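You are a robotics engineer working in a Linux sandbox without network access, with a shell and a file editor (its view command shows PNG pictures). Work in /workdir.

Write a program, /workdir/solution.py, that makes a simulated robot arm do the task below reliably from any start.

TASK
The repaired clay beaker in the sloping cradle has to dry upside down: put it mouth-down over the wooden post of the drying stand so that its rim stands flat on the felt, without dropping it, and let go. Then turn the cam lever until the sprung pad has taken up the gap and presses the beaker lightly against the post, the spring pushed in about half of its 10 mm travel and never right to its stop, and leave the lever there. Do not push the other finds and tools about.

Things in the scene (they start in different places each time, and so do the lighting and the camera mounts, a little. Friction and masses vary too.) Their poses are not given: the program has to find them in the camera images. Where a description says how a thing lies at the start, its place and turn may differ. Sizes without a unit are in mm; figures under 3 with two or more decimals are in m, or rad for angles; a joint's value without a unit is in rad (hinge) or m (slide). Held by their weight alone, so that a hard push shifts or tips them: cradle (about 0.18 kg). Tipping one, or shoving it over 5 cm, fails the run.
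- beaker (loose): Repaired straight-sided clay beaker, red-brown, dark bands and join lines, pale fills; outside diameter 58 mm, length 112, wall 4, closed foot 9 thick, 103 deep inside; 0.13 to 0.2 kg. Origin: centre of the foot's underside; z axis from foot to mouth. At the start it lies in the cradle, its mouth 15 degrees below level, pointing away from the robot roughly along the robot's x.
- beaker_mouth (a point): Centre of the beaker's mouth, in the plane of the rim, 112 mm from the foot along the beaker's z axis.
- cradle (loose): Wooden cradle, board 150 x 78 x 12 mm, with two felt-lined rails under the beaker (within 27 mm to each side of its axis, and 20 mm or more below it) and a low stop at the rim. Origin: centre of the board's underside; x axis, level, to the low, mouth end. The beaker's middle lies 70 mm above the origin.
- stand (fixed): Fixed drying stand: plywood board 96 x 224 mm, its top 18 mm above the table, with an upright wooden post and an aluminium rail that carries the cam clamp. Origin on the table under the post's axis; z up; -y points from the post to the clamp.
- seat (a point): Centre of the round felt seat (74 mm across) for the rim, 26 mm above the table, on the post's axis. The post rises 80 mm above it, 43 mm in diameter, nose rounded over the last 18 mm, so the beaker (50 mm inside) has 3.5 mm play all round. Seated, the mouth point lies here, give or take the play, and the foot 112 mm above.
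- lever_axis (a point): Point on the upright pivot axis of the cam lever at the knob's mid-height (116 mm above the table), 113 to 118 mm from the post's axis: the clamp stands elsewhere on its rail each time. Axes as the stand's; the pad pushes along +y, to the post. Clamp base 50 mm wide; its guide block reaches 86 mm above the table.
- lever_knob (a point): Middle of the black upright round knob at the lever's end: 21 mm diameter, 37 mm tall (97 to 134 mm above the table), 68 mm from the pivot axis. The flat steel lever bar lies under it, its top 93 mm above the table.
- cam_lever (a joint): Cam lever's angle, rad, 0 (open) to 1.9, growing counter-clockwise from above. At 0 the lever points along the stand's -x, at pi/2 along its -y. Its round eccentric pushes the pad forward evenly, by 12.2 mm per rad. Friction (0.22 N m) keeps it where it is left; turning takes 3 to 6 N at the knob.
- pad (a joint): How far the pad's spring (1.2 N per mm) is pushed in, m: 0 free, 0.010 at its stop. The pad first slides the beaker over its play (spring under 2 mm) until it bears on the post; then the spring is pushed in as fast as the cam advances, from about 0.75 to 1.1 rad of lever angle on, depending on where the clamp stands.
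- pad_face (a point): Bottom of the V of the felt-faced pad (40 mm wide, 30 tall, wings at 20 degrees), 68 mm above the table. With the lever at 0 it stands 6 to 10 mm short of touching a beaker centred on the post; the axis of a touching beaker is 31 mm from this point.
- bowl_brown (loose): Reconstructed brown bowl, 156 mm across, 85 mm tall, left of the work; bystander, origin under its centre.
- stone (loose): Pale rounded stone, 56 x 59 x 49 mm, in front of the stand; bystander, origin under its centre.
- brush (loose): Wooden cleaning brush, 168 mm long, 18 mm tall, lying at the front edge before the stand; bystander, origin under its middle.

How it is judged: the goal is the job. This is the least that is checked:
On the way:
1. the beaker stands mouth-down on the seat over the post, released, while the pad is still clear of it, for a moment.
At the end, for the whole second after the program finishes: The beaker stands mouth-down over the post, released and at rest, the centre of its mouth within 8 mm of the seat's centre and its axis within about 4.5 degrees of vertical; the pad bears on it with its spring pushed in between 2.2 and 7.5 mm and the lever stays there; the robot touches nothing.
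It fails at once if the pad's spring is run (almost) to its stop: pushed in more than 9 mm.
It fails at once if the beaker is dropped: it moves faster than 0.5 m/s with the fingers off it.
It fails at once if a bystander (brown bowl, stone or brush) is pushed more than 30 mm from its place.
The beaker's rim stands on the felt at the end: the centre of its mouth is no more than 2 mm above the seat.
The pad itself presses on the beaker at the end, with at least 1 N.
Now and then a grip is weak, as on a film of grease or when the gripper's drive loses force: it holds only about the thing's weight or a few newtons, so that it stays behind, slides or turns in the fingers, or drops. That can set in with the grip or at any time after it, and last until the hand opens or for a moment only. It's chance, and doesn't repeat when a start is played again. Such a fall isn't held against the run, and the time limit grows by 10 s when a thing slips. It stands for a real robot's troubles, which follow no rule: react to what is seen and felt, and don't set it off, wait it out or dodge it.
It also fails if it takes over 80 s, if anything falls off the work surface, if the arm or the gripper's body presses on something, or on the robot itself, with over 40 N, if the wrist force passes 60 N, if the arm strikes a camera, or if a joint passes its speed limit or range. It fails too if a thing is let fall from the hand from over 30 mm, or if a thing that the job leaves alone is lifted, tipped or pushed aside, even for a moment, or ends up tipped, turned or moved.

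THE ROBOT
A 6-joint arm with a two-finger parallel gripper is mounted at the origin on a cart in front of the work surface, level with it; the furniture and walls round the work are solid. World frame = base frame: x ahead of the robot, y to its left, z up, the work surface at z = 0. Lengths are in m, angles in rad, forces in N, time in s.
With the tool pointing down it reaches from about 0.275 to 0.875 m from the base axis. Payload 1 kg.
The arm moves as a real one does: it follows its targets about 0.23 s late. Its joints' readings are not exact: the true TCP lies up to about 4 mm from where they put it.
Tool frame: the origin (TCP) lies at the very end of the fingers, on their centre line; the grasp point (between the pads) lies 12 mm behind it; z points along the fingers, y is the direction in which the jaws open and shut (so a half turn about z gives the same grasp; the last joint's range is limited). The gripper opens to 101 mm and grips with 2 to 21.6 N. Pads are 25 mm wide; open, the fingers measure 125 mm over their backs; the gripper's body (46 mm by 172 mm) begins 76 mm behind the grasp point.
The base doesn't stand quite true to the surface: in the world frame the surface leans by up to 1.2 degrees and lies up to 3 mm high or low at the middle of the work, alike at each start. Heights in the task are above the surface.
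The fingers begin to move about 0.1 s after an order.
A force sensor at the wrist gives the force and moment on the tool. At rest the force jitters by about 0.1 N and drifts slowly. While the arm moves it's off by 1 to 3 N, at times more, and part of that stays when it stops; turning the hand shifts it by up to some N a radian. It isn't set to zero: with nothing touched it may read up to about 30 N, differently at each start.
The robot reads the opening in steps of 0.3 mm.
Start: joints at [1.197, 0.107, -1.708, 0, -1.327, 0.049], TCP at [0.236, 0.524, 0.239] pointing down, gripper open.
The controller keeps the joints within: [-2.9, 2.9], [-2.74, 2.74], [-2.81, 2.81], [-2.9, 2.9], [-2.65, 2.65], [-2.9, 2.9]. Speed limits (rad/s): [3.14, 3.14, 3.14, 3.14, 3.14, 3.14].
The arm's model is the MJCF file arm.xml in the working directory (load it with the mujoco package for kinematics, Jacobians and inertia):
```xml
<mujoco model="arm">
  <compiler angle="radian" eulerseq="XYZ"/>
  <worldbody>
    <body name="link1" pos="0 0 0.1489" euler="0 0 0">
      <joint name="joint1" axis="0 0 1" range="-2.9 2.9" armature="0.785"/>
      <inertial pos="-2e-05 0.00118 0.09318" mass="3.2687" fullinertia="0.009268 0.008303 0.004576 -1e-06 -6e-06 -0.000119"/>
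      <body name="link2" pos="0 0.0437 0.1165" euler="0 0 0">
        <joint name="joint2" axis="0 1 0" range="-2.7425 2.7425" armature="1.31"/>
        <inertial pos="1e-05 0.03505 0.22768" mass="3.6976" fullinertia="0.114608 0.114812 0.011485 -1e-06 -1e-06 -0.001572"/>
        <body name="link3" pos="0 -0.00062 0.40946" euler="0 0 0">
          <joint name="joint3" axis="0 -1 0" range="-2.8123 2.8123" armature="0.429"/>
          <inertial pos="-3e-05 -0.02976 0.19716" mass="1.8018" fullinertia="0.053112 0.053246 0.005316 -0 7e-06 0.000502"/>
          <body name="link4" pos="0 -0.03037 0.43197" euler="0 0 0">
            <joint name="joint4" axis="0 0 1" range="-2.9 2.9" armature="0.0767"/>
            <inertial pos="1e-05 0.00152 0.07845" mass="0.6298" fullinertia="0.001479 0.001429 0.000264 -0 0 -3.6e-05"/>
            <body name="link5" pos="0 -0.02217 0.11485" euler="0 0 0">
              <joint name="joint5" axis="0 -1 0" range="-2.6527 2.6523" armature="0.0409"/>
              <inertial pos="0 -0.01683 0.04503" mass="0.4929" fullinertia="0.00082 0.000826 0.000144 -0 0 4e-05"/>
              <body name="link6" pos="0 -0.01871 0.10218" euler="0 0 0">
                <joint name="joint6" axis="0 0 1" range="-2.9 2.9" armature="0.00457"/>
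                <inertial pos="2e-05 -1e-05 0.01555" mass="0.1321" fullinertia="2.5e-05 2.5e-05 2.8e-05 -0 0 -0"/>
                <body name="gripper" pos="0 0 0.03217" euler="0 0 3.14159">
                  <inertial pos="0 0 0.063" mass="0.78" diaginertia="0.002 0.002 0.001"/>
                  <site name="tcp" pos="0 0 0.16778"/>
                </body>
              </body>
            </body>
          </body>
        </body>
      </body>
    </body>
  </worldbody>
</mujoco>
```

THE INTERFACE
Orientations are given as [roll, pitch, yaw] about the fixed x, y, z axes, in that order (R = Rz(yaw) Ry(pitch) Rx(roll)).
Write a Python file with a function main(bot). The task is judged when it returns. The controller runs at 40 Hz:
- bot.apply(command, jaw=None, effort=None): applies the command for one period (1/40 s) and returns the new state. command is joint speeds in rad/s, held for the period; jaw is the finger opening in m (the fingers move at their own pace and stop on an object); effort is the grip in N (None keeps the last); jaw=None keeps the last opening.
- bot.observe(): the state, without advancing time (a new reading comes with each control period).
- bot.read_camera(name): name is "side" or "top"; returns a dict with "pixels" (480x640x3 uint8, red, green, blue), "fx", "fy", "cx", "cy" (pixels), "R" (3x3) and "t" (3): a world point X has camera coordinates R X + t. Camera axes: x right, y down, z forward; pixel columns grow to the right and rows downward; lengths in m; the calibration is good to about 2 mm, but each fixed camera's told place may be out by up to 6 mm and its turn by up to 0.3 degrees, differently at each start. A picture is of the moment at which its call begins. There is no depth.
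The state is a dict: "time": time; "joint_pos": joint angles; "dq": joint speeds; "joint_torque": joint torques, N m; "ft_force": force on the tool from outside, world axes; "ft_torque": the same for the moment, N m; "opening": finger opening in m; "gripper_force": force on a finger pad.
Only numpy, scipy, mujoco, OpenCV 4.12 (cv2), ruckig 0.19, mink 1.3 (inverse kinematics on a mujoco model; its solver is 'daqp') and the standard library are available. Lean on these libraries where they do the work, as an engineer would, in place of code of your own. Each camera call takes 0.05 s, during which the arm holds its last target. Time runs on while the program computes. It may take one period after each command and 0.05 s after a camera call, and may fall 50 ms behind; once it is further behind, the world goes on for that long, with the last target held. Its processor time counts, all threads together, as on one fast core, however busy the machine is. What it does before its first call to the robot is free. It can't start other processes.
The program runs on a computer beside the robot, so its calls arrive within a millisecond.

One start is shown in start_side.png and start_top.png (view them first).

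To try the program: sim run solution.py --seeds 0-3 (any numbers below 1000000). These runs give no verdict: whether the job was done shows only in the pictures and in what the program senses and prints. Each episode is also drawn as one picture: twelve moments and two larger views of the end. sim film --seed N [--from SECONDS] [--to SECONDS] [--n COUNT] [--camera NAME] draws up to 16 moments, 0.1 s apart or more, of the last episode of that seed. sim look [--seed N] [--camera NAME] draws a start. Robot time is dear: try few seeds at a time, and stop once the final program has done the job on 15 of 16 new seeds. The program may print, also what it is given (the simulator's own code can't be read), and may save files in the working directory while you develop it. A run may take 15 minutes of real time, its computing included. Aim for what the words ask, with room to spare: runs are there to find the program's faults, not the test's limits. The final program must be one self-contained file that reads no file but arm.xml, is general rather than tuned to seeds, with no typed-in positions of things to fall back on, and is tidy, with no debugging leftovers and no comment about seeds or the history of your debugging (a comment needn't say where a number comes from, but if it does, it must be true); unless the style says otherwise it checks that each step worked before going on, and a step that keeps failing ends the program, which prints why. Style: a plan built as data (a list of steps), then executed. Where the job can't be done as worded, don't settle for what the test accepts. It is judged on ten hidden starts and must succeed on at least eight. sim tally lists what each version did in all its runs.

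View /workdir/start_side.png

View /workdir/start_top.png

```bash
cd /workdir; ls -la; cat arm.xml; sim --help; nproc; python -c "import matplotlib; print(matplotlib.__version__)"
```

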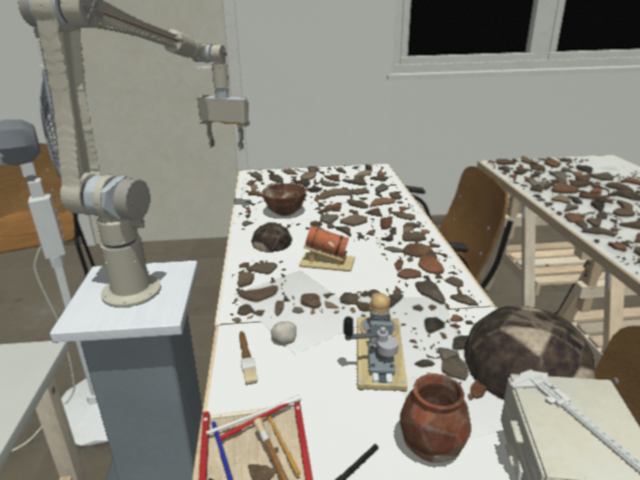

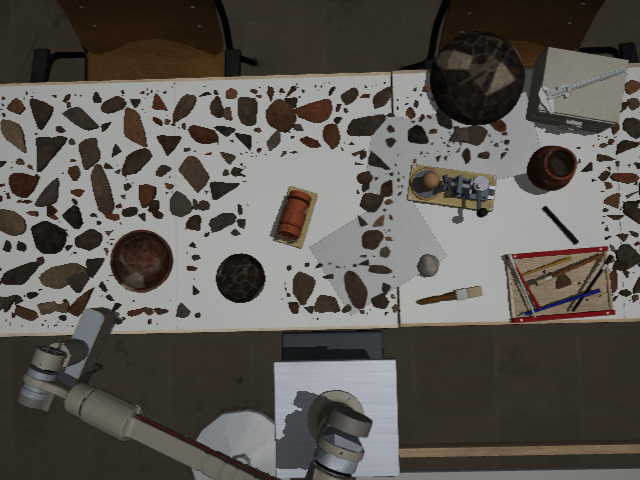

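```text
total 784
drwxr-xr-x  3 agent agent   4096 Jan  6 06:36 .
drwxr-xr-x 23 root  root    4096 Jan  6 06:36 ..
-rw-r--r--  1 agent agent   2086 Jan  1  1970 arm.xml
drwxr-xr-x  2 agent agent   4096 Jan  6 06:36 pics
-rw-r--r--  1 agent agent 400638 Jan  1  1970 start_side.png
-rw-r--r--  1 agent agent 382068 Jan  1  1970 start_top.png
<mujoco model="arm">
  <compiler angle="radian" eulerseq="XYZ"/>
  <worldbody>
    <body name="link1" pos="0 0 0.1489" euler="0 0 0">
      <joint name="joint1" axis="0 0 1" range="-2.9 2.9" armature="0.785"/>
      <inertial pos="-2e-05 0.00118 0.09318" mass="3.2687" fullinertia="0.009268 0.008303 0.004576 -1e-06 -6e-06 -0.000119"/>
      <body name="link2" pos="0 0.0437 0.1165" euler="0 0 0">
        <joint name="joint2" axis="0 1 0" range="-2.7425 2.7425" armature="1.31"/>
        <inertial pos="1e-05 0.03505 0.22768" mass="3.6976" fullinertia="0.114608 0.114812 0.011485 -1e-06 -1e-06 -0.001572"/>
        <body name="link3" pos="0 -0.00062 0.40946" euler="0 0 0">
          <joint name="joint3" axis="0 -1 0" range="-2.8123 2.8123" armature="0.429"/>
          <inertial pos="-3e-05 -0.02976 0.19716" mass="1.8018" fullinertia="0.053112 0.053246 0.005316 -0 7e-06 0.000502"/>
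          <body name="link4" pos="0 -0.03037 0.43197" euler="0 0 0">
            <joint name="joint4" axis="0 0 1" range="-2.9 2.9" armature="0.0767"/>
            <inertial pos="1e-05 0.00152 0.07845" mass="0.6298" fullinertia="0.001479 0.001429 0.000264 -0 0 -3.6e-05"/>
            <body name="link5" pos="0 -0.02217 0.11485" euler="0 0 0">
              <joint name="joint5" axis="0 -1 0" range="-2.6527 2.6523" armature="0.0409"/>
              <inertial pos="0 -0.01683 0.04503" mass="0.4929" fullinertia="0.00082 0.000826 0.000144 -0 0 4e-05"/>
              <body name="link6" pos="0 -0.01871 0.10218" euler="0 0 0">
                <joint name="joint6" axis="0 0 1" range="-2.9 2.9" armature="0.00457"/>
                <inertial pos="2e-05 -1e-05 0.01555" mass="0.1321" fullinertia="2.5e-05 2.5e-05 2.8e-05 -0 0 -0"/>
                <body name="gripper" pos="0 0 0.03217" euler="0 0 3.14159">
                  <inertial pos="0 0 0.063" mass="0.78" diaginertia="0.002 0.002 0.001"/>
                  <site name="tcp" pos="0 0 0.16778"/>
                </body>
              </body>
            </body>
          </body>
        </body>
      </body>
    </body>
  </worldbody>
</mujoco>usage: sim [-h] {run,look,film,tally} ...

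positional arguments:
  {run,look,film,tally}

options:
  -h, --help            show this help message and exit
4
Traceback (most recent call last):
  File "<string>", line 1, in <module>
    import matplotlib; print(matplotlib.__version__)
    ^^^^^^^^^^^^^^^^^
ModuleNotFoundError: No module named 'matplotlib'
```

```bash
cd /workdir; sim run --help; sim look --help; sim film --help; mkdir -p dev data; cat > dev/grab.py <<'E'
import numpy as np, pickle, os, glob
def main(bot):
    s=bot.observe()
    d={'s':s}
    for n in ('side','top'):
        d[n]=bot.read_camera(n)
        d[n+'2']=bot.read_camera(n)
    k=len(glob.glob('/workdir/data/g*.pkl'))
    import hashlib
    h=hashlib.md5(np.array(d['top']['t']).tobytes()).hexdigest()[:6]
    pickle.dump(d,open('/workdir/data/g_%s.pkl'%h,'wb'))
    print(h,s)
    for n in ('side','top'): print({k:v for k,v in d[n].items() if k!='pixels'}, -np.array(d[n]['R']).T@d[n]['t'])
E
time sim run dev/grab.py --seeds 0-7; ls data pics
```

```text
usage: sim run [-h] [--seeds SEEDS] [--film] program

positional arguments:
  program

options:
  -h, --help     show this help message and exit
  --seeds SEEDS
  --film
usage: sim look [-h] [--seed SEED] [--camera CAMERA]

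options:
  -h, --help       show this help message and exit
  --seed SEED
  --camera CAMERA
usage: sim film [-h] [--seed SEED] [--from START] [--to STOP] [--n N]
                [--camera CAMERA]

options:
  -h, --help       show this help message and exit
  --seed SEED
  --from START
  --to STOP
  --n N
  --camera CAMERA
seed 0: ran (1.5 s)
  peaks (forces smoothed over 0.04 s; joint_speed as a share of its limit): {'wrist_N': 0.49, 'joint_speed': 0.01}
  printed:
    762ab1 {'time': 0.0, 'joint_pos': array([ 1.19687401,  0.11621946, -1.7220174 ,  0.00255519, -1.32736576,
            0.04899284]), 'dq': array([ 0.0011409 ,  0.0132481 , -0.0210355 ,  0.00375069, -0.00521492,
           -0.00032978]), 'joint_torque': array([ 1.14834902e-01, -1.61188784e+01,  1.36672149e+01, -6.21483572e-01,
           -7.78366323e-02,  1.54525241e-02]), 'ft_force': array([  3.36208493,   6.23377845, -10.42702477]), 'ft_torque': array([ 0.15686821, -0.19682196, -0.06623772]), 'gripper_force': 0.0, 'opening': 0.10067399999999999}
    {'fx': 492.34679599679305, 'fy': 492.34679599679305, 'cx': 311.2107812028979, 'cy': 236.56748645249434, 'R': array([[ 0.99663553, -0.08006092, -0.01754617],
           [-0.05263888, -0.46114999, -0.88575947],
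           [ 0.0628233 ,  0.88370297, -0.46381278]]), 't': array([-0.44927352,  0.12195397,  1.29464059])} [ 0.37284787 -1.12380792  0.7006097 ]
    {'fx': 637.9193784027271, 'fy': 637.9193784027271, 'cx': 310.1494998487679, 'cy': 241.44691642501652, 'R': array([[ 0.0026721 , -0.99985885,  0.0165871 ],
           [-0.99836433, -0.00361466, -0.05705792],
           [ 0.05710983, -0.0164075 , -0.99823307]]), 't': array([0.05416266, 0.47804726, 1.63192031])} [0.38392191 0.08265873 1.6554148 ]
seed 1: ran (1.5 s)
  peaks (forces smoothed over 0.04 s; joint_speed as a share of its limit): {'wrist_N': 0.49, 'joint_speed': 0.01}
  printed:
    ce4346 {'time': 0.0, 'joint_pos': array([ 1.19687941,  0.11622441, -1.72202493,  0.00254982, -1.32736423,
            0.04900711]), 'dq': array([-0.00049357,  0.01440029, -0.0206869 ,  0.00463601, -0.00066672,
            0.00173254]), 'joint_torque': array([  0.12341651, -16.17077134,  13.68680113,  -0.61560664,
            -0.03410666,   0.03647512]), 'ft_force': array([ 0.86528104, -6.10550986, -2.69313826]), 'ft_torque': array([-0.05952995,  0.02977524, -0.07401356]), 'gripper_force': 0.0, 'opening': 0.10067399999999999}
    {'fx': 492.34679599679305, 'fy': 492.34679599679305, 'cx': 311.2107812028979, 'cy': 236.56748645249434, 'R': array([[ 0.99805025, -0.06200763, -0.00712395],
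           [-0.03675995, -0.49172362, -0.86997505],
           [ 0.05044208,  0.86854069, -0.49304428]]), 't': array([-0.45382129,  0.09403616,  1.30858573])} [ 0.39038543 -1.11846054  0.72376682]
    {'fx': 637.9193784027271, 'fy': 637.9193784027271, 'cx': 310.1494998487679, 'cy': 241.44691642501652, 'R': array([[-0.01933542, -0.99962218,  0.01953554],
           [-0.99914893,  0.01860683, -0.03681309],
           [ 0.03643569, -0.02023071, -0.9991312 ]]), 't': array([0.0470375 , 0.44282416, 1.63713474])} [0.38370664 0.07190058 1.65109522]
seed 2: ran (1.5 s)
  peaks (forces smoothed over 0.04 s; joint_speed as a share of its limit): {'wrist_N': 0.49, 'joint_speed': 0.01}
  printed:
    22cb52 {'time': 0.0, 'joint_pos': array([ 1.19688667,  0.11622459, -1.72202146,  0.00255469, -1.3273701 ,
            0.04901144]), 'dq': array([-0.00078831,  0.01292459, -0.01716553,  0.00558717, -0.00181198,
           -0.00206773]), 'joint_torque': array([  0.11497707, -16.20565435,  13.66566841,  -0.62227248,
            -0.07424582,  -0.02888279]), 'ft_force': array([-0.25341413, -2.19283811, -8.99148088]), 'ft_torque': array([ 0.08461593,  0.1193652 , -0.03033167]), 'gripper_force': 0.0, 'opening': 0.10067399999999999}
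    {'fx': 492.34679599679305, 'fy': 492.34679599679305, 'cx': 311.2107812028979, 'cy': 236.56748645249434, 'R': array([[ 0.99736935, -0.07154018, -0.0116785 ],
           [-0.04326775, -0.4582931 , -0.88774734],
           [ 0.05815743,  0.88591728, -0.46018287]]), 't': array([-0.46641906,  0.14041736,  1.30325094])} [ 0.3954739  -1.12358793  0.71894183]
    {'fx': 637.9193784027271, 'fy': 637.9193784027271, 'cx': 310.1494998487679, 'cy': 241.44691642501652, 'R': array([[-0.02943539, -0.9995068 ,  0.01094167],
           [-0.99802103,  0.0287796 , -0.05590849],
           [ 0.05556602, -0.01256571, -0.99837594]]), 't': array([0.05729405, 0.46125424, 1.6575806 ])} [0.36992275 0.06481975 1.68004973]
seed 3: ran (1.5 s)
  peaks (forces smoothed over 0.04 s; joint_speed as a share of its limit): {'wrist_N': 0.49, 'joint_speed': 0.01}
  printed:
    736f0b {'time': 0.0, 'joint_pos': array([ 1.19688144,  0.11622362, -1.72202685,  0.00255408, -1.32735697,
            0.04900427]), 'dq': array([-0.00117756,  0.01516457, -0.0184099 ,  0.00605766, -0.00371106,
           -0.00151268]), 'joint_torque': array([ 8.18555474e-02, -1.62642613e+01,  1.36567531e+01, -5.77875151e-01,
           -5.55716084e-02, -6.05185154e-03]), 'ft_force': array([2.99183356, 0.10142162, 0.50099535]), 'ft_torque': array([-0.00184741, -0.04028022, -0.01363252]), 'gripper_force': 0.0, 'opening': 0.10067399999999999}
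    {'fx': 492.34679599679305, 'fy': 492.34679599679305, 'cx': 311.2107812028979, 'cy': 236.56748645249434, 'R': array([[ 0.99730573, -0.06751573,  0.02868622],
           [-0.00705323, -0.47749124, -0.8786082 ],
           [ 0.07301729,  0.87603866, -0.47668096]]), 't': array([-0.46798739,  0.09368625,  1.3004372 ])} [ 0.37243289 -1.12609541  0.71563195]
    {'fx': 637.9193784027271, 'fy': 637.9193784027271, 'cx': 310.1494998487679, 'cy': 241.44691642501652, 'R': array([[-0.01252876, -0.99983315,  0.01329297],
           [-0.9989979 ,  0.01194482, -0.04313368],
           [ 0.0429677 , -0.01382007, -0.99898087]]), 't': array([0.04686525, 0.45627766, 1.6576346 ])} [0.38518284 0.0643159  1.67500322]
seed 4: ran (1.5 s)
  peaks (forces smoothed over 0.04 s; joint_speed as a share of its limit): {'wrist_N': 0.49, 'joint_speed': 0.01}
  printed:
    a91458 {'time': 0.0, 'joint_pos': array([ 1.19688068,  0.11622464, -1.72202298,  0.0025584 , -1.3273631 ,
            0.0490039 ]), 'dq': array([-0.00029935,  0.01454333, -0.01934085,  0.00367936, -0.00433504,
            0.00023245]), 'joint_torque': array([  0.10807563, -16.23635894,  13.65657583,  -0.60657922,
            -0.1096367 ,  -0.0220322 ]), 'ft_force': array([-7.57466248, -0.73673442, -2.23189876]), 'ft_torque': array([ 0.00583563,  0.2306842 , -0.08298947]), 'gripper_force': 0.0, 'opening': 0.10067399999999999}
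    {'fx': 492.34679599679305, 'fy': 492.34679599679305, 'cx': 311.2107812028979, 'cy': 236.56748645249434, 'R': array([[ 0.99751304, -0.06673027,  0.0226894 ],
           [-0.01181261, -0.47564444, -0.87955831],
           [ 0.06948525,  0.87710287, -0.47524979]]), 't': array([-0.46944146,  0.11015405,  1.29773837])} [ 0.37940151 -1.11718183  0.72428814]
    {'fx': 637.9193784027271, 'fy': 637.9193784027271, 'cx': 310.1494998487679, 'cy': 241.44691642501652, 'R': array([[-0.03297134, -0.9992455 ,  0.02052624],
           [-0.99773745,  0.03170374, -0.05928616],
           [ 0.05859067, -0.02243454, -0.99802997]]), 't': array([0.04890463, 0.48049641, 1.62344038])} [0.38590325 0.07005533 1.64772512]
seed 5: ran (1.5 s)
  peaks (forces smoothed over 0.04 s; joint_speed as a share of its limit): {'wrist_N': 0.49, 'joint_speed': 0.01}
  printed:
    75afcd {'time': 0.0, 'joint_pos': array([ 1.19688185,  0.11621891, -1.72202439,  0.00254585, -1.32736208,
            0.04899712]), 'dq': array([ 0.00060123,  0.0164781 , -0.01982087,  0.00262481, -0.00251568,
           -0.00036694]), 'joint_torque': array([  0.11199   , -16.3088885 ,  13.61693867,  -0.58833955,
            -0.12025796,   0.01804701]), 'ft_force': array([ 1.33158421, -7.29763762, -1.46122844]), 'ft_torque': array([-0.43914069, -0.14362883,  0.30831621]), 'gripper_force': 0.0, 'opening': 0.10067399999999999}
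    {'fx': 492.34679599679305, 'fy': 492.34679599679305, 'cx': 311.2107812028979, 'cy': 236.56748645249434, 'R': array([[ 0.99855831, -0.05149112, -0.01516463],
           [-0.03724244, -0.46113999, -0.88654549],
           [ 0.0386562 ,  0.88583214, -0.46239282]]), 't': array([-0.44815221,  0.12367423,  1.31269244])} [ 0.40136834 -1.12886988  0.70982633]
    {'fx': 637.9193784027271, 'fy': 637.9193784027271, 'cx': 310.1494998487679, 'cy': 241.44691642501652, 'R': array([[-0.01989992, -0.99965213,  0.01730914],
           [-0.99775145,  0.0187479 , -0.06434713],
           [ 0.06400023, -0.01855072, -0.99777745]]), 't': array([0.0488055 , 0.46608268, 1.65220332])} [0.3602645  0.0707     1.67767752]
seed 6: ran (1.5 s)
  peaks (forces smoothed over 0.04 s; joint_speed as a share of its limit): {'wrist_N': 0.49, 'joint_speed': 0.01}
  printed:
    a8397c {'time': 0.0, 'joint_pos': array([ 1.19687353,  0.11621803, -1.72202458,  0.00255176, -1.3273719 ,
            0.04901051]), 'dq': array([-0.00131876,  0.01602144, -0.01849443,  0.00349274, -0.00400135,
            0.00040878]), 'joint_torque': array([  0.09577006, -16.24053575,  13.6630501 ,  -0.56949407,
            -0.03637273,   0.01731877]), 'ft_force': array([-3.15981985,  8.36801132,  0.91264952]), 'ft_torque': array([0.21341335, 0.07021624, 0.03728409]), 'gripper_force': 0.0, 'opening': 0.10067399999999999}
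    {'fx': 492.34679599679305, 'fy': 492.34679599679305, 'cx': 311.2107812028979, 'cy': 236.56748645249434, 'R': array([[ 0.99756536, -0.06914212,  0.0090949 ],
           [-0.02474047, -0.47281125, -0.88081634],
           [ 0.06520168,  0.87844686, -0.47337073]]), 't': array([-0.45935392,  0.11424022,  1.30998185])} [ 0.37564891 -1.12849609  0.7249095 ]
    {'fx': 637.9193784027271, 'fy': 637.9193784027271, 'cx': 310.1494998487679, 'cy': 241.44691642501652, 'R': array([[ 0.02388278, -0.99962811,  0.0131624 ],
           [-0.99828401, -0.02455068, -0.05316287],
           [ 0.05346625, -0.01187014, -0.9984991 ]]), 't': array([0.02108517, 0.4579414 , 1.65729741])} [0.36804253 0.05199245 1.67887793]
seed 7: ran (1.5 s)
  peaks (forces smoothed over 0.04 s; joint_speed as a share of its limit): {'wrist_N': 0.49, 'joint_speed': 0.01}
  printed:
    44f4dc {'time': 0.0, 'joint_pos': array([ 1.19687551,  0.11622482, -1.72202573,  0.00254377, -1.32736306,
            0.04899887]), 'dq': array([-0.00098353,  0.01407292, -0.01854368,  0.00494724, -0.00128429,
           -0.00169602]), 'joint_torque': array([  0.10704807, -16.19591849,  13.6309747 ,  -0.531754  ,
            -0.10456844,  -0.05541093]), 'ft_force': array([ 1.77293752, -5.86340326,  0.62212535]), 'ft_torque': array([-0.12110273, -0.04126188, -0.00484005]), 'gripper_force': 0.0, 'opening': 0.10067399999999999}
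    {'fx': 492.34679599679305, 'fy': 492.34679599679305, 'cx': 311.2107812028979, 'cy': 236.56748645249434, 'R': array([[ 0.99816268, -0.05637288,  0.02221169],
           [-0.00570534, -0.45240122, -0.89179627],
           [ 0.06032172,  0.89003103, -0.45189164]]), 't': array([-0.45383985,  0.10502767,  1.30876332])} [ 0.37465837 -1.14290958  0.69516303]
    {'fx': 637.9193784027271, 'fy': 637.9193784027271, 'cx': 310.1494998487679, 'cy': 241.44691642501652, 'R': array([[-0.01584315, -0.99917603,  0.03736637],
           [-0.99896526,  0.01422432, -0.0431982 ],
           [ 0.0426311 , -0.0380121 , -0.9983675 ]]), 't': array([0.02524051, 0.45466261, 1.63164856])} [0.38503307 0.08077484 1.64768235]
8 run
data:
g_22cb52.pkl
g_44f4dc.pkl
g_736f0b.pkl
g_75afcd.pkl
g_762ab1.pkl
g_a8397c.pkl
g_a91458.pkl
g_ce4346.pkl

pics:

real	0m14.588s
user	0m0.030s
sys	0m0.000s
```

```bash
cd /workdir; cat > dev/crops.py <<'E'
import numpy as np,pickle,cv2
H=['762ab1','ce4346','22cb52','736f0b','a91458','75afcd','a8397c','44f4dc']
D=[pickle.load(open('data/g_%s.pkl'%h,'rb')) for h in H]
def proj(c,X):
    p=np.array(c['R'])@X+c['t']; return np.array([c['fx']*p[0]/p[2]+c['cx'],c['fy']*p[1]/p[2]+c['cy']])
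def crop(c,X,w,h,s):
    u,v=proj(c,np.array(X)).astype(int)
    return cv2.resize(c['pixels'][v-h//2:v+h//2,u-w//2:u+w//2,::-1],None,fx=s,fy=s,interpolation=cv2.INTER_CUBIC)
def grid(L,n): return np.vstack([np.hstack(L[i:i+n]) for i in range(0,len(L),n)])
if __name__=='__main__':
    cv2.imwrite('pics/a.png',grid([crop(d['top'],[.58,-.25,.05],130,100,5) for d in D[:6]],3))
    cv2.imwrite('pics/b.png',grid([crop(d['side'],[.58,-.25,.05],100,130,5) for d in D],4))
    cv2.imwrite('pics/c.png',grid([crop(d['top'],[.52,.13,.05],90,90,5) for d in D]+[crop(d['side'],[.52,.13,.05],90,90,5) for d in D],4))
    print(np.std(D[0]['top']['pixels'].astype(float)-D[0]['top2']['pixels']))
E
python dev/crops.py
```

View /workdir/pics/a.png

View /workdir/pics/b.png

View /workdir/pics/c.png

```text
1.3151495850625248
```

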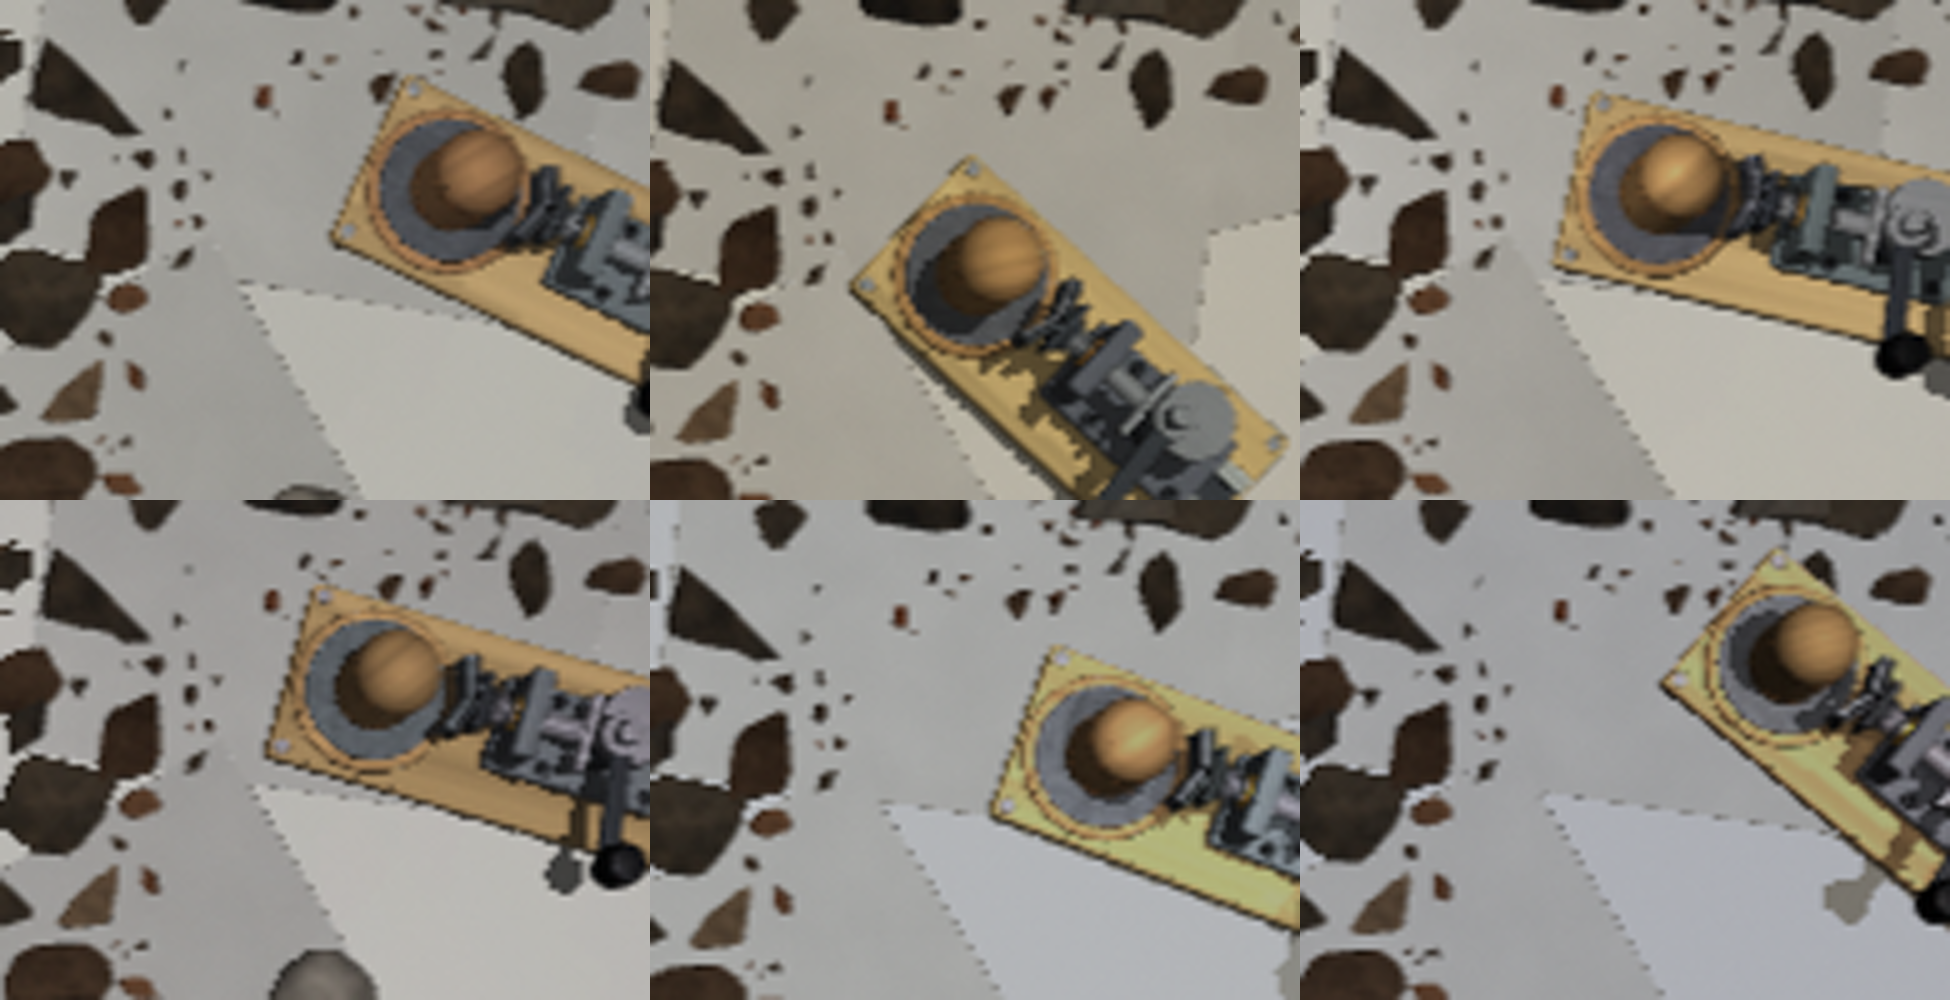

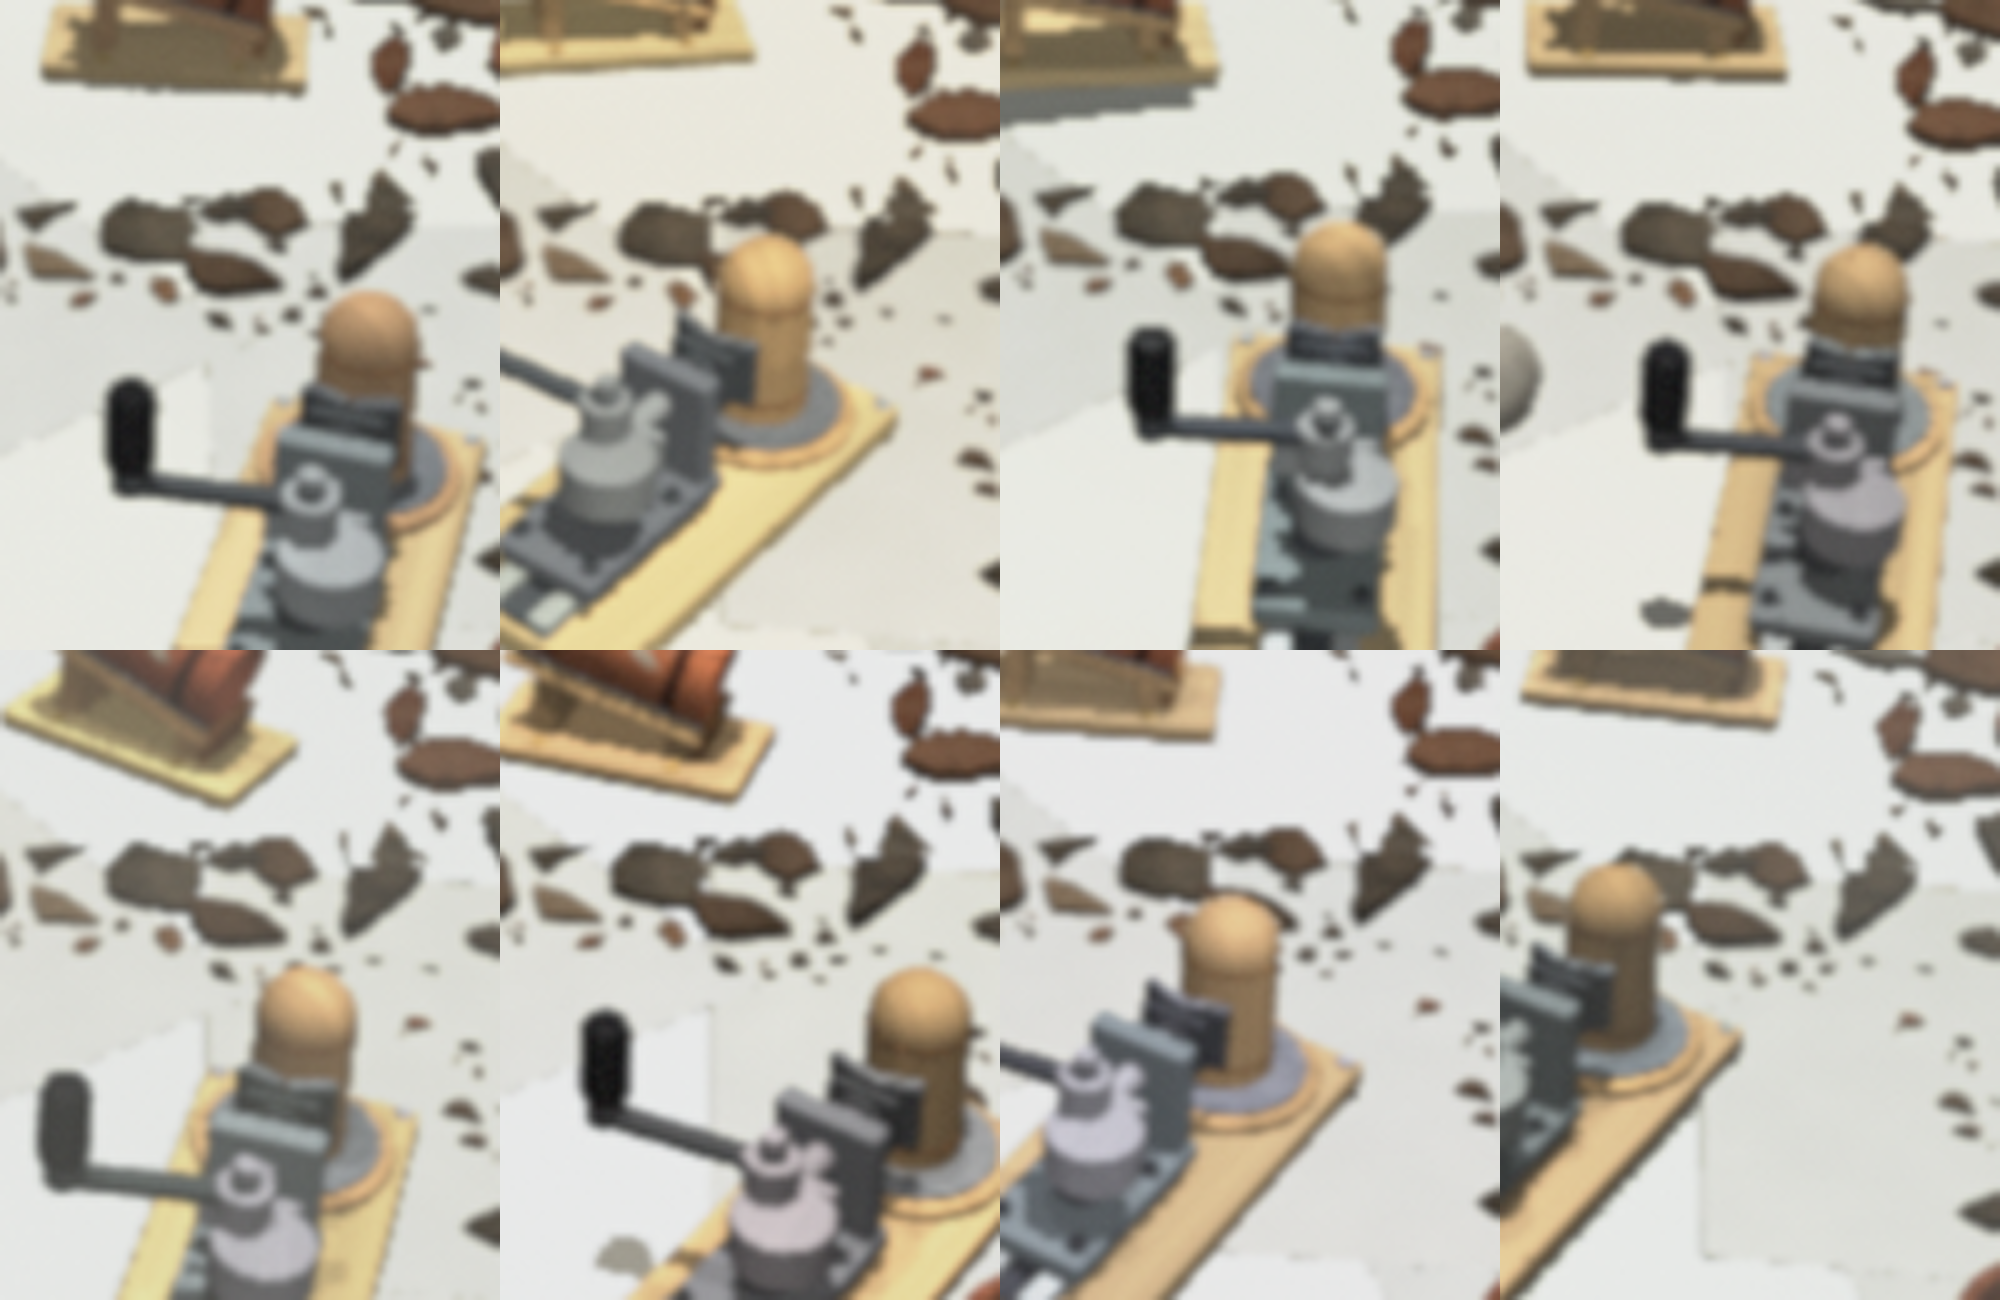

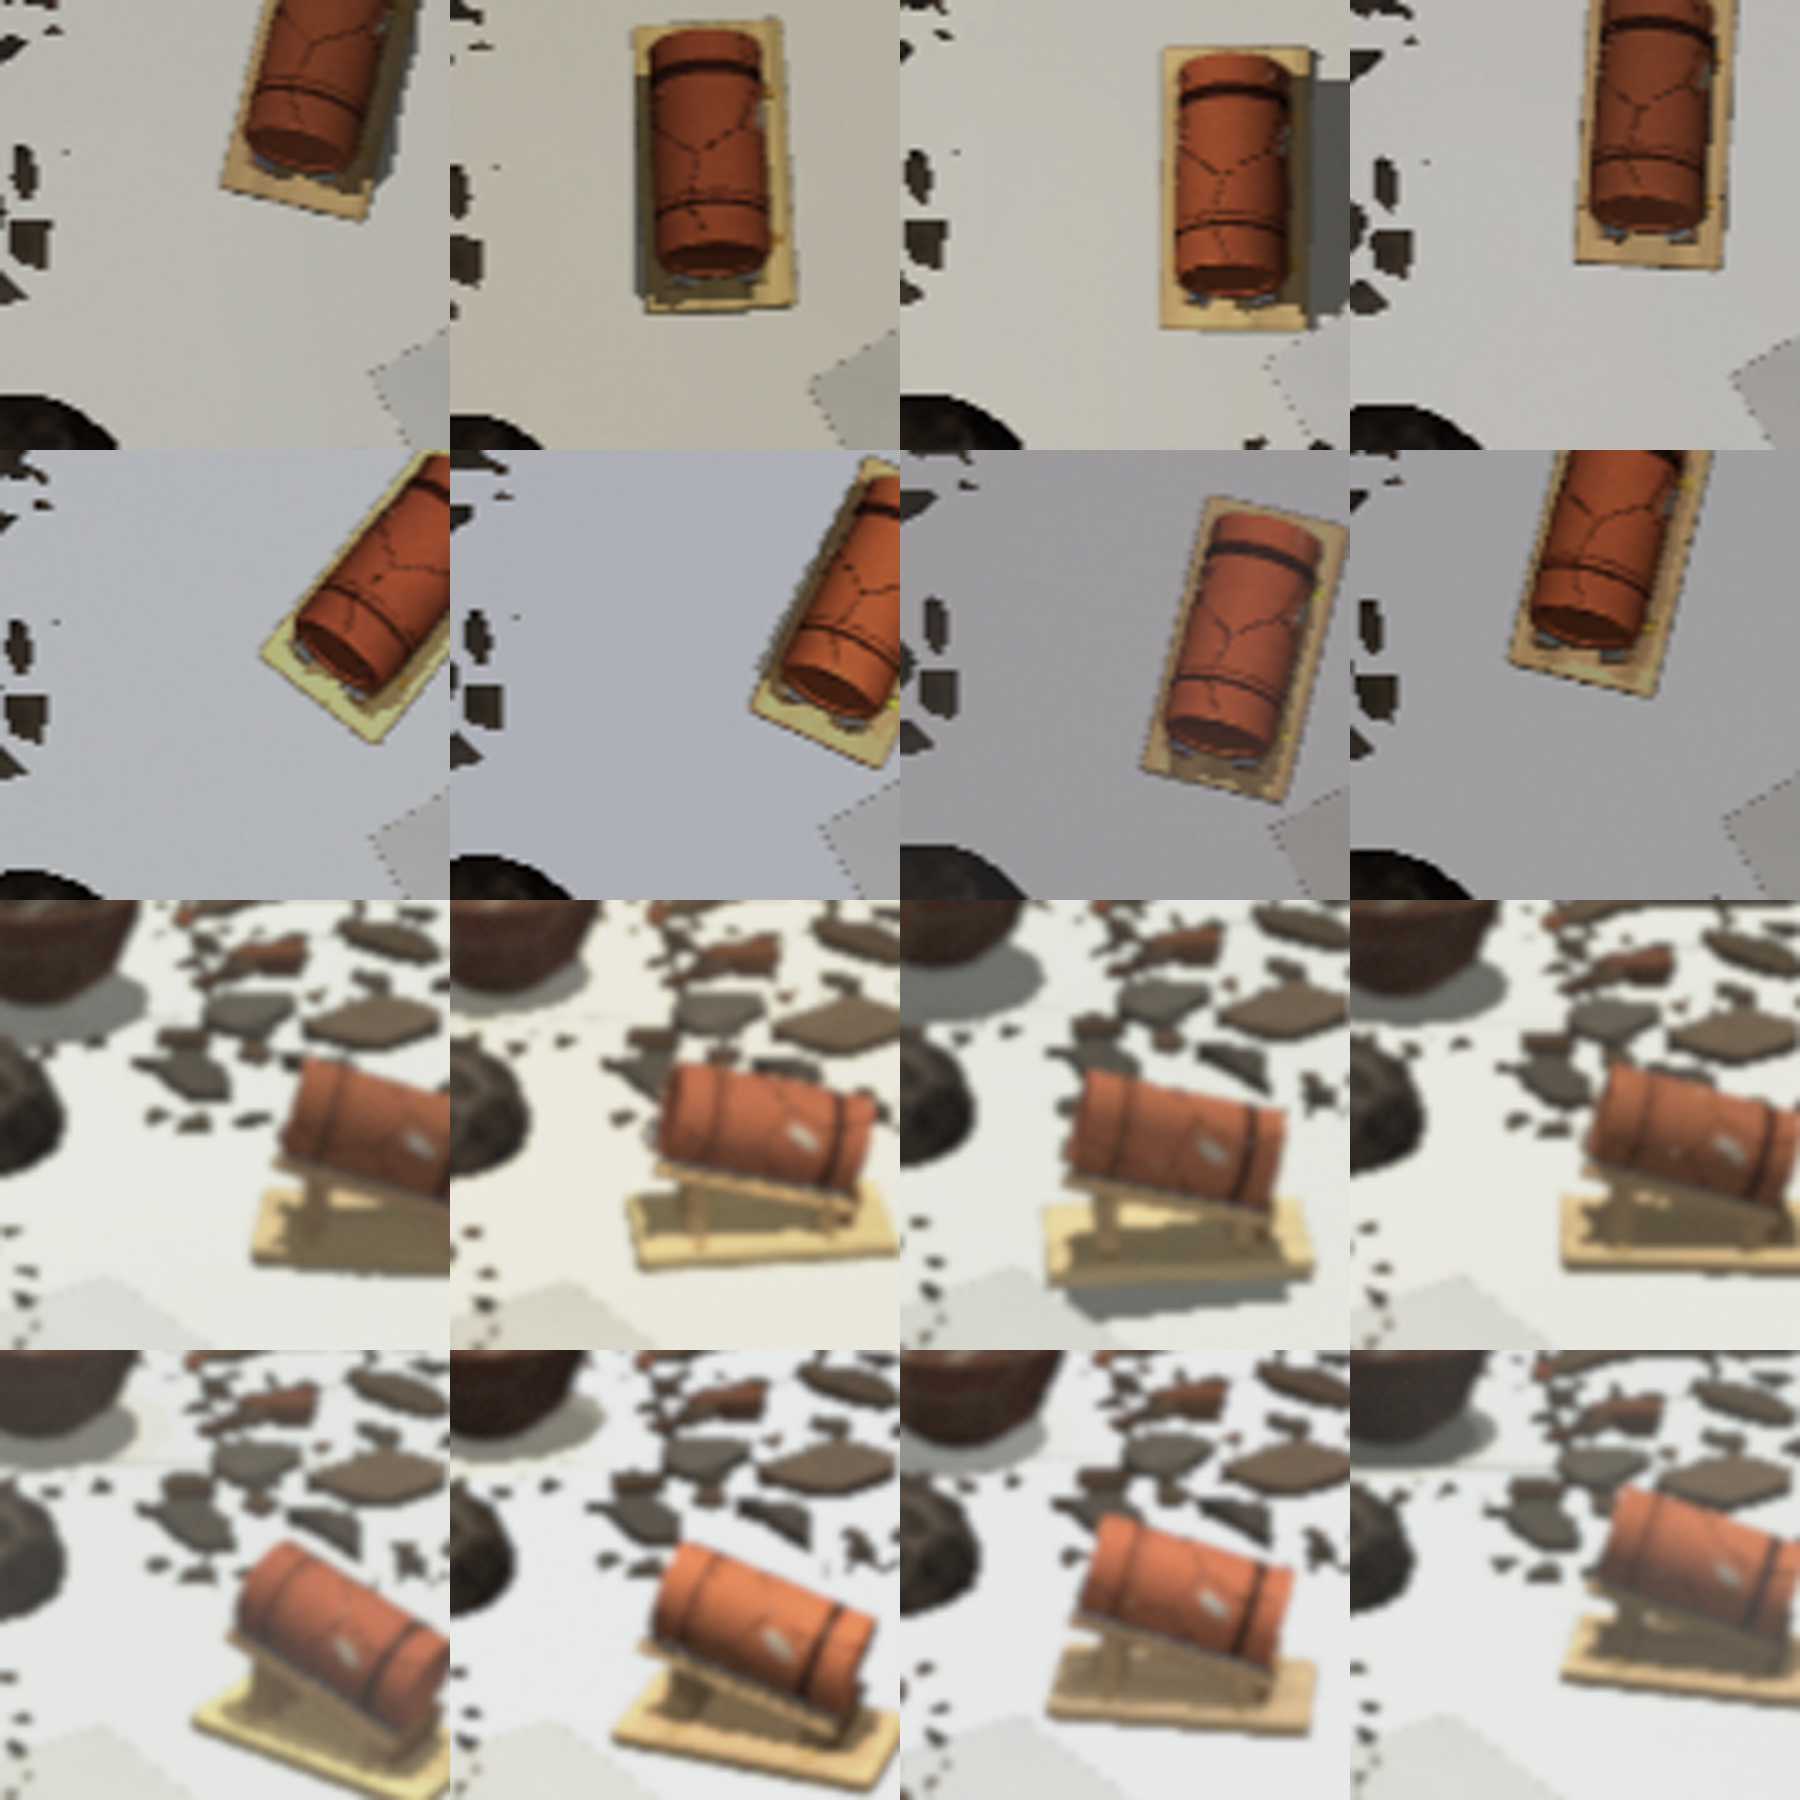

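```bash
cd /workdir; cat > dev/ortho.py <<'E'
import sys; sys.path.insert(0,'dev')
from crops import *
def ortho(c,z,x0=.9,y0=.6,res=.002,h=330,w=620,img=None):
    R=np.array(c['R']);K=np.array([[c['fx'],0,c['cx']],[0,c['fy'],c['cy']],[0,0,1]])
    A=np.array([[0,-res,x0],[-res,0,y0],[0,0,z]])
    M=R@A; M[:,2]+=c['t']
    return cv2.warpPerspective(c['pixels'] if img is None else img,K@M,(w,h),flags=cv2.INTER_LINEAR|cv2.WARP_INVERSE_MAP)
if __name__=='__main__':
  L=[]
  for d in D:
    o=ortho(d['top'],0).astype(np.float32)
    g=o.sum(2); wh=np.median(o[g>np.percentile(g,60)],0); print(wh, np.percentile(o.reshape(-1,3),1,axis=0))
    o/=wh
    r,g,b=cv2.split(o)
    wood=(g-b); red=r-2*g+b
    L.append(np.hstack([np.clip(o[...,::-1]*200,0,255),cv2.cvtColor(np.clip(wood*600,0,255),8),cv2.cvtColor(np.clip(red*600+60,0,255),8)]).astype(np.uint8))
  cv2.imwrite('pics/a.png',np.vstack([L[i] for i in (0,1,4,6)]))
  for n in ('top','side'):
    O=[cv2.cvtColor(ortho(d[n],0,res=.001,x0=.9,y0=.6,h=660,w=1200),7).astype(np.float32) for d in D]
    for (x,y) in ((.75,.3),(.55,-.06),(.75,-.1),(.36,.0)):
        r,c=int((.9-x)*1000),int((.6-y)*1000)
        S=[]
        for o in O:
            m=cv2.matchTemplate(o[r-60:r+60,c-60:c+60],O[0][r-30:r+30,c-30:c+30],cv2.TM_CCOEFF_NORMED)
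            S.append(np.unravel_index(m.argmax(),m.shape))
        S=np.array(S); print(n,x,y,(S-np.median(S,0)).T.tolist())
E
python dev/ortho.py
```

View /workdir/pics/a.png

```text
[181. 180. 172.] [20. 16. 13.]
[181. 176. 162.] [17. 12.  9.]
[189. 186. 176.] [17. 12.  9.]
[185. 183. 179.] [19. 15. 12.]
[178. 180. 183.] [20. 15. 11.]
[172. 175. 181.] [18. 12. 10.]
[154. 152. 155.] [26. 22. 20.]
[157. 157. 158.] [14. 10.  8.]
top 0.75 0.3 [[-4.5, 4.5, -6.5, 0.5, 6.5, 1.5, -0.5, -2.5], [0.0, -9.0, -3.0, 5.0, 0.0, 1.0, 1.0, -2.0]]
top 0.55 -0.06 [[-2.0, 5.0, -5.0, 1.0, 8.0, 3.0, -1.0, -3.0], [0.5, -8.5, -1.5, 7.5, -1.5, 0.5, 3.5, -0.5]]
top 0.75 -0.1 [[-2.0, 6.0, -5.0, 1.0, 9.0, 3.0, -1.0, -3.0], [1.0, -9.0, -2.0, 6.0, -1.0, 1.0, 2.0, -1.0]]
top 0.36 0.0 [[-3.0, 5.0, -5.0, 1.0, 7.0, 1.0, -1.0, -4.0], [0.0, -8.0, -1.0, 8.0, -2.0, 0.0, 4.0, 1.0]]
side 0.75 0.3 [[3.0, -2.0, -4.0, -1.0, 3.0, 1.0, -7.0, 5.0], [4.0, 12.0, -14.0, 16.0, 3.0, -9.0, -7.0, -3.0]]
side 0.55 -0.06 [[2.5, -3.5, -2.5, -2.5, 2.5, 2.5, -4.5, 3.5], [3.0, 10.0, -5.0, 11.0, 6.0, -3.0, -3.0, -3.0]]
side 0.75 -0.1 [[2.5, -2.5, -3.5, -1.5, 3.5, 1.5, -6.5, 3.5], [3.0, 9.0, -9.0, 7.0, 4.0, -6.0, -5.0, -3.0]]
side 0.36 0.0 [[2.0, -3.0, -2.0, -4.0, 3.0, 4.0, -5.0, 4.0], [1.0, 8.0, -5.0, 10.0, 4.0, -4.0, -4.0, -1.0]]
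```

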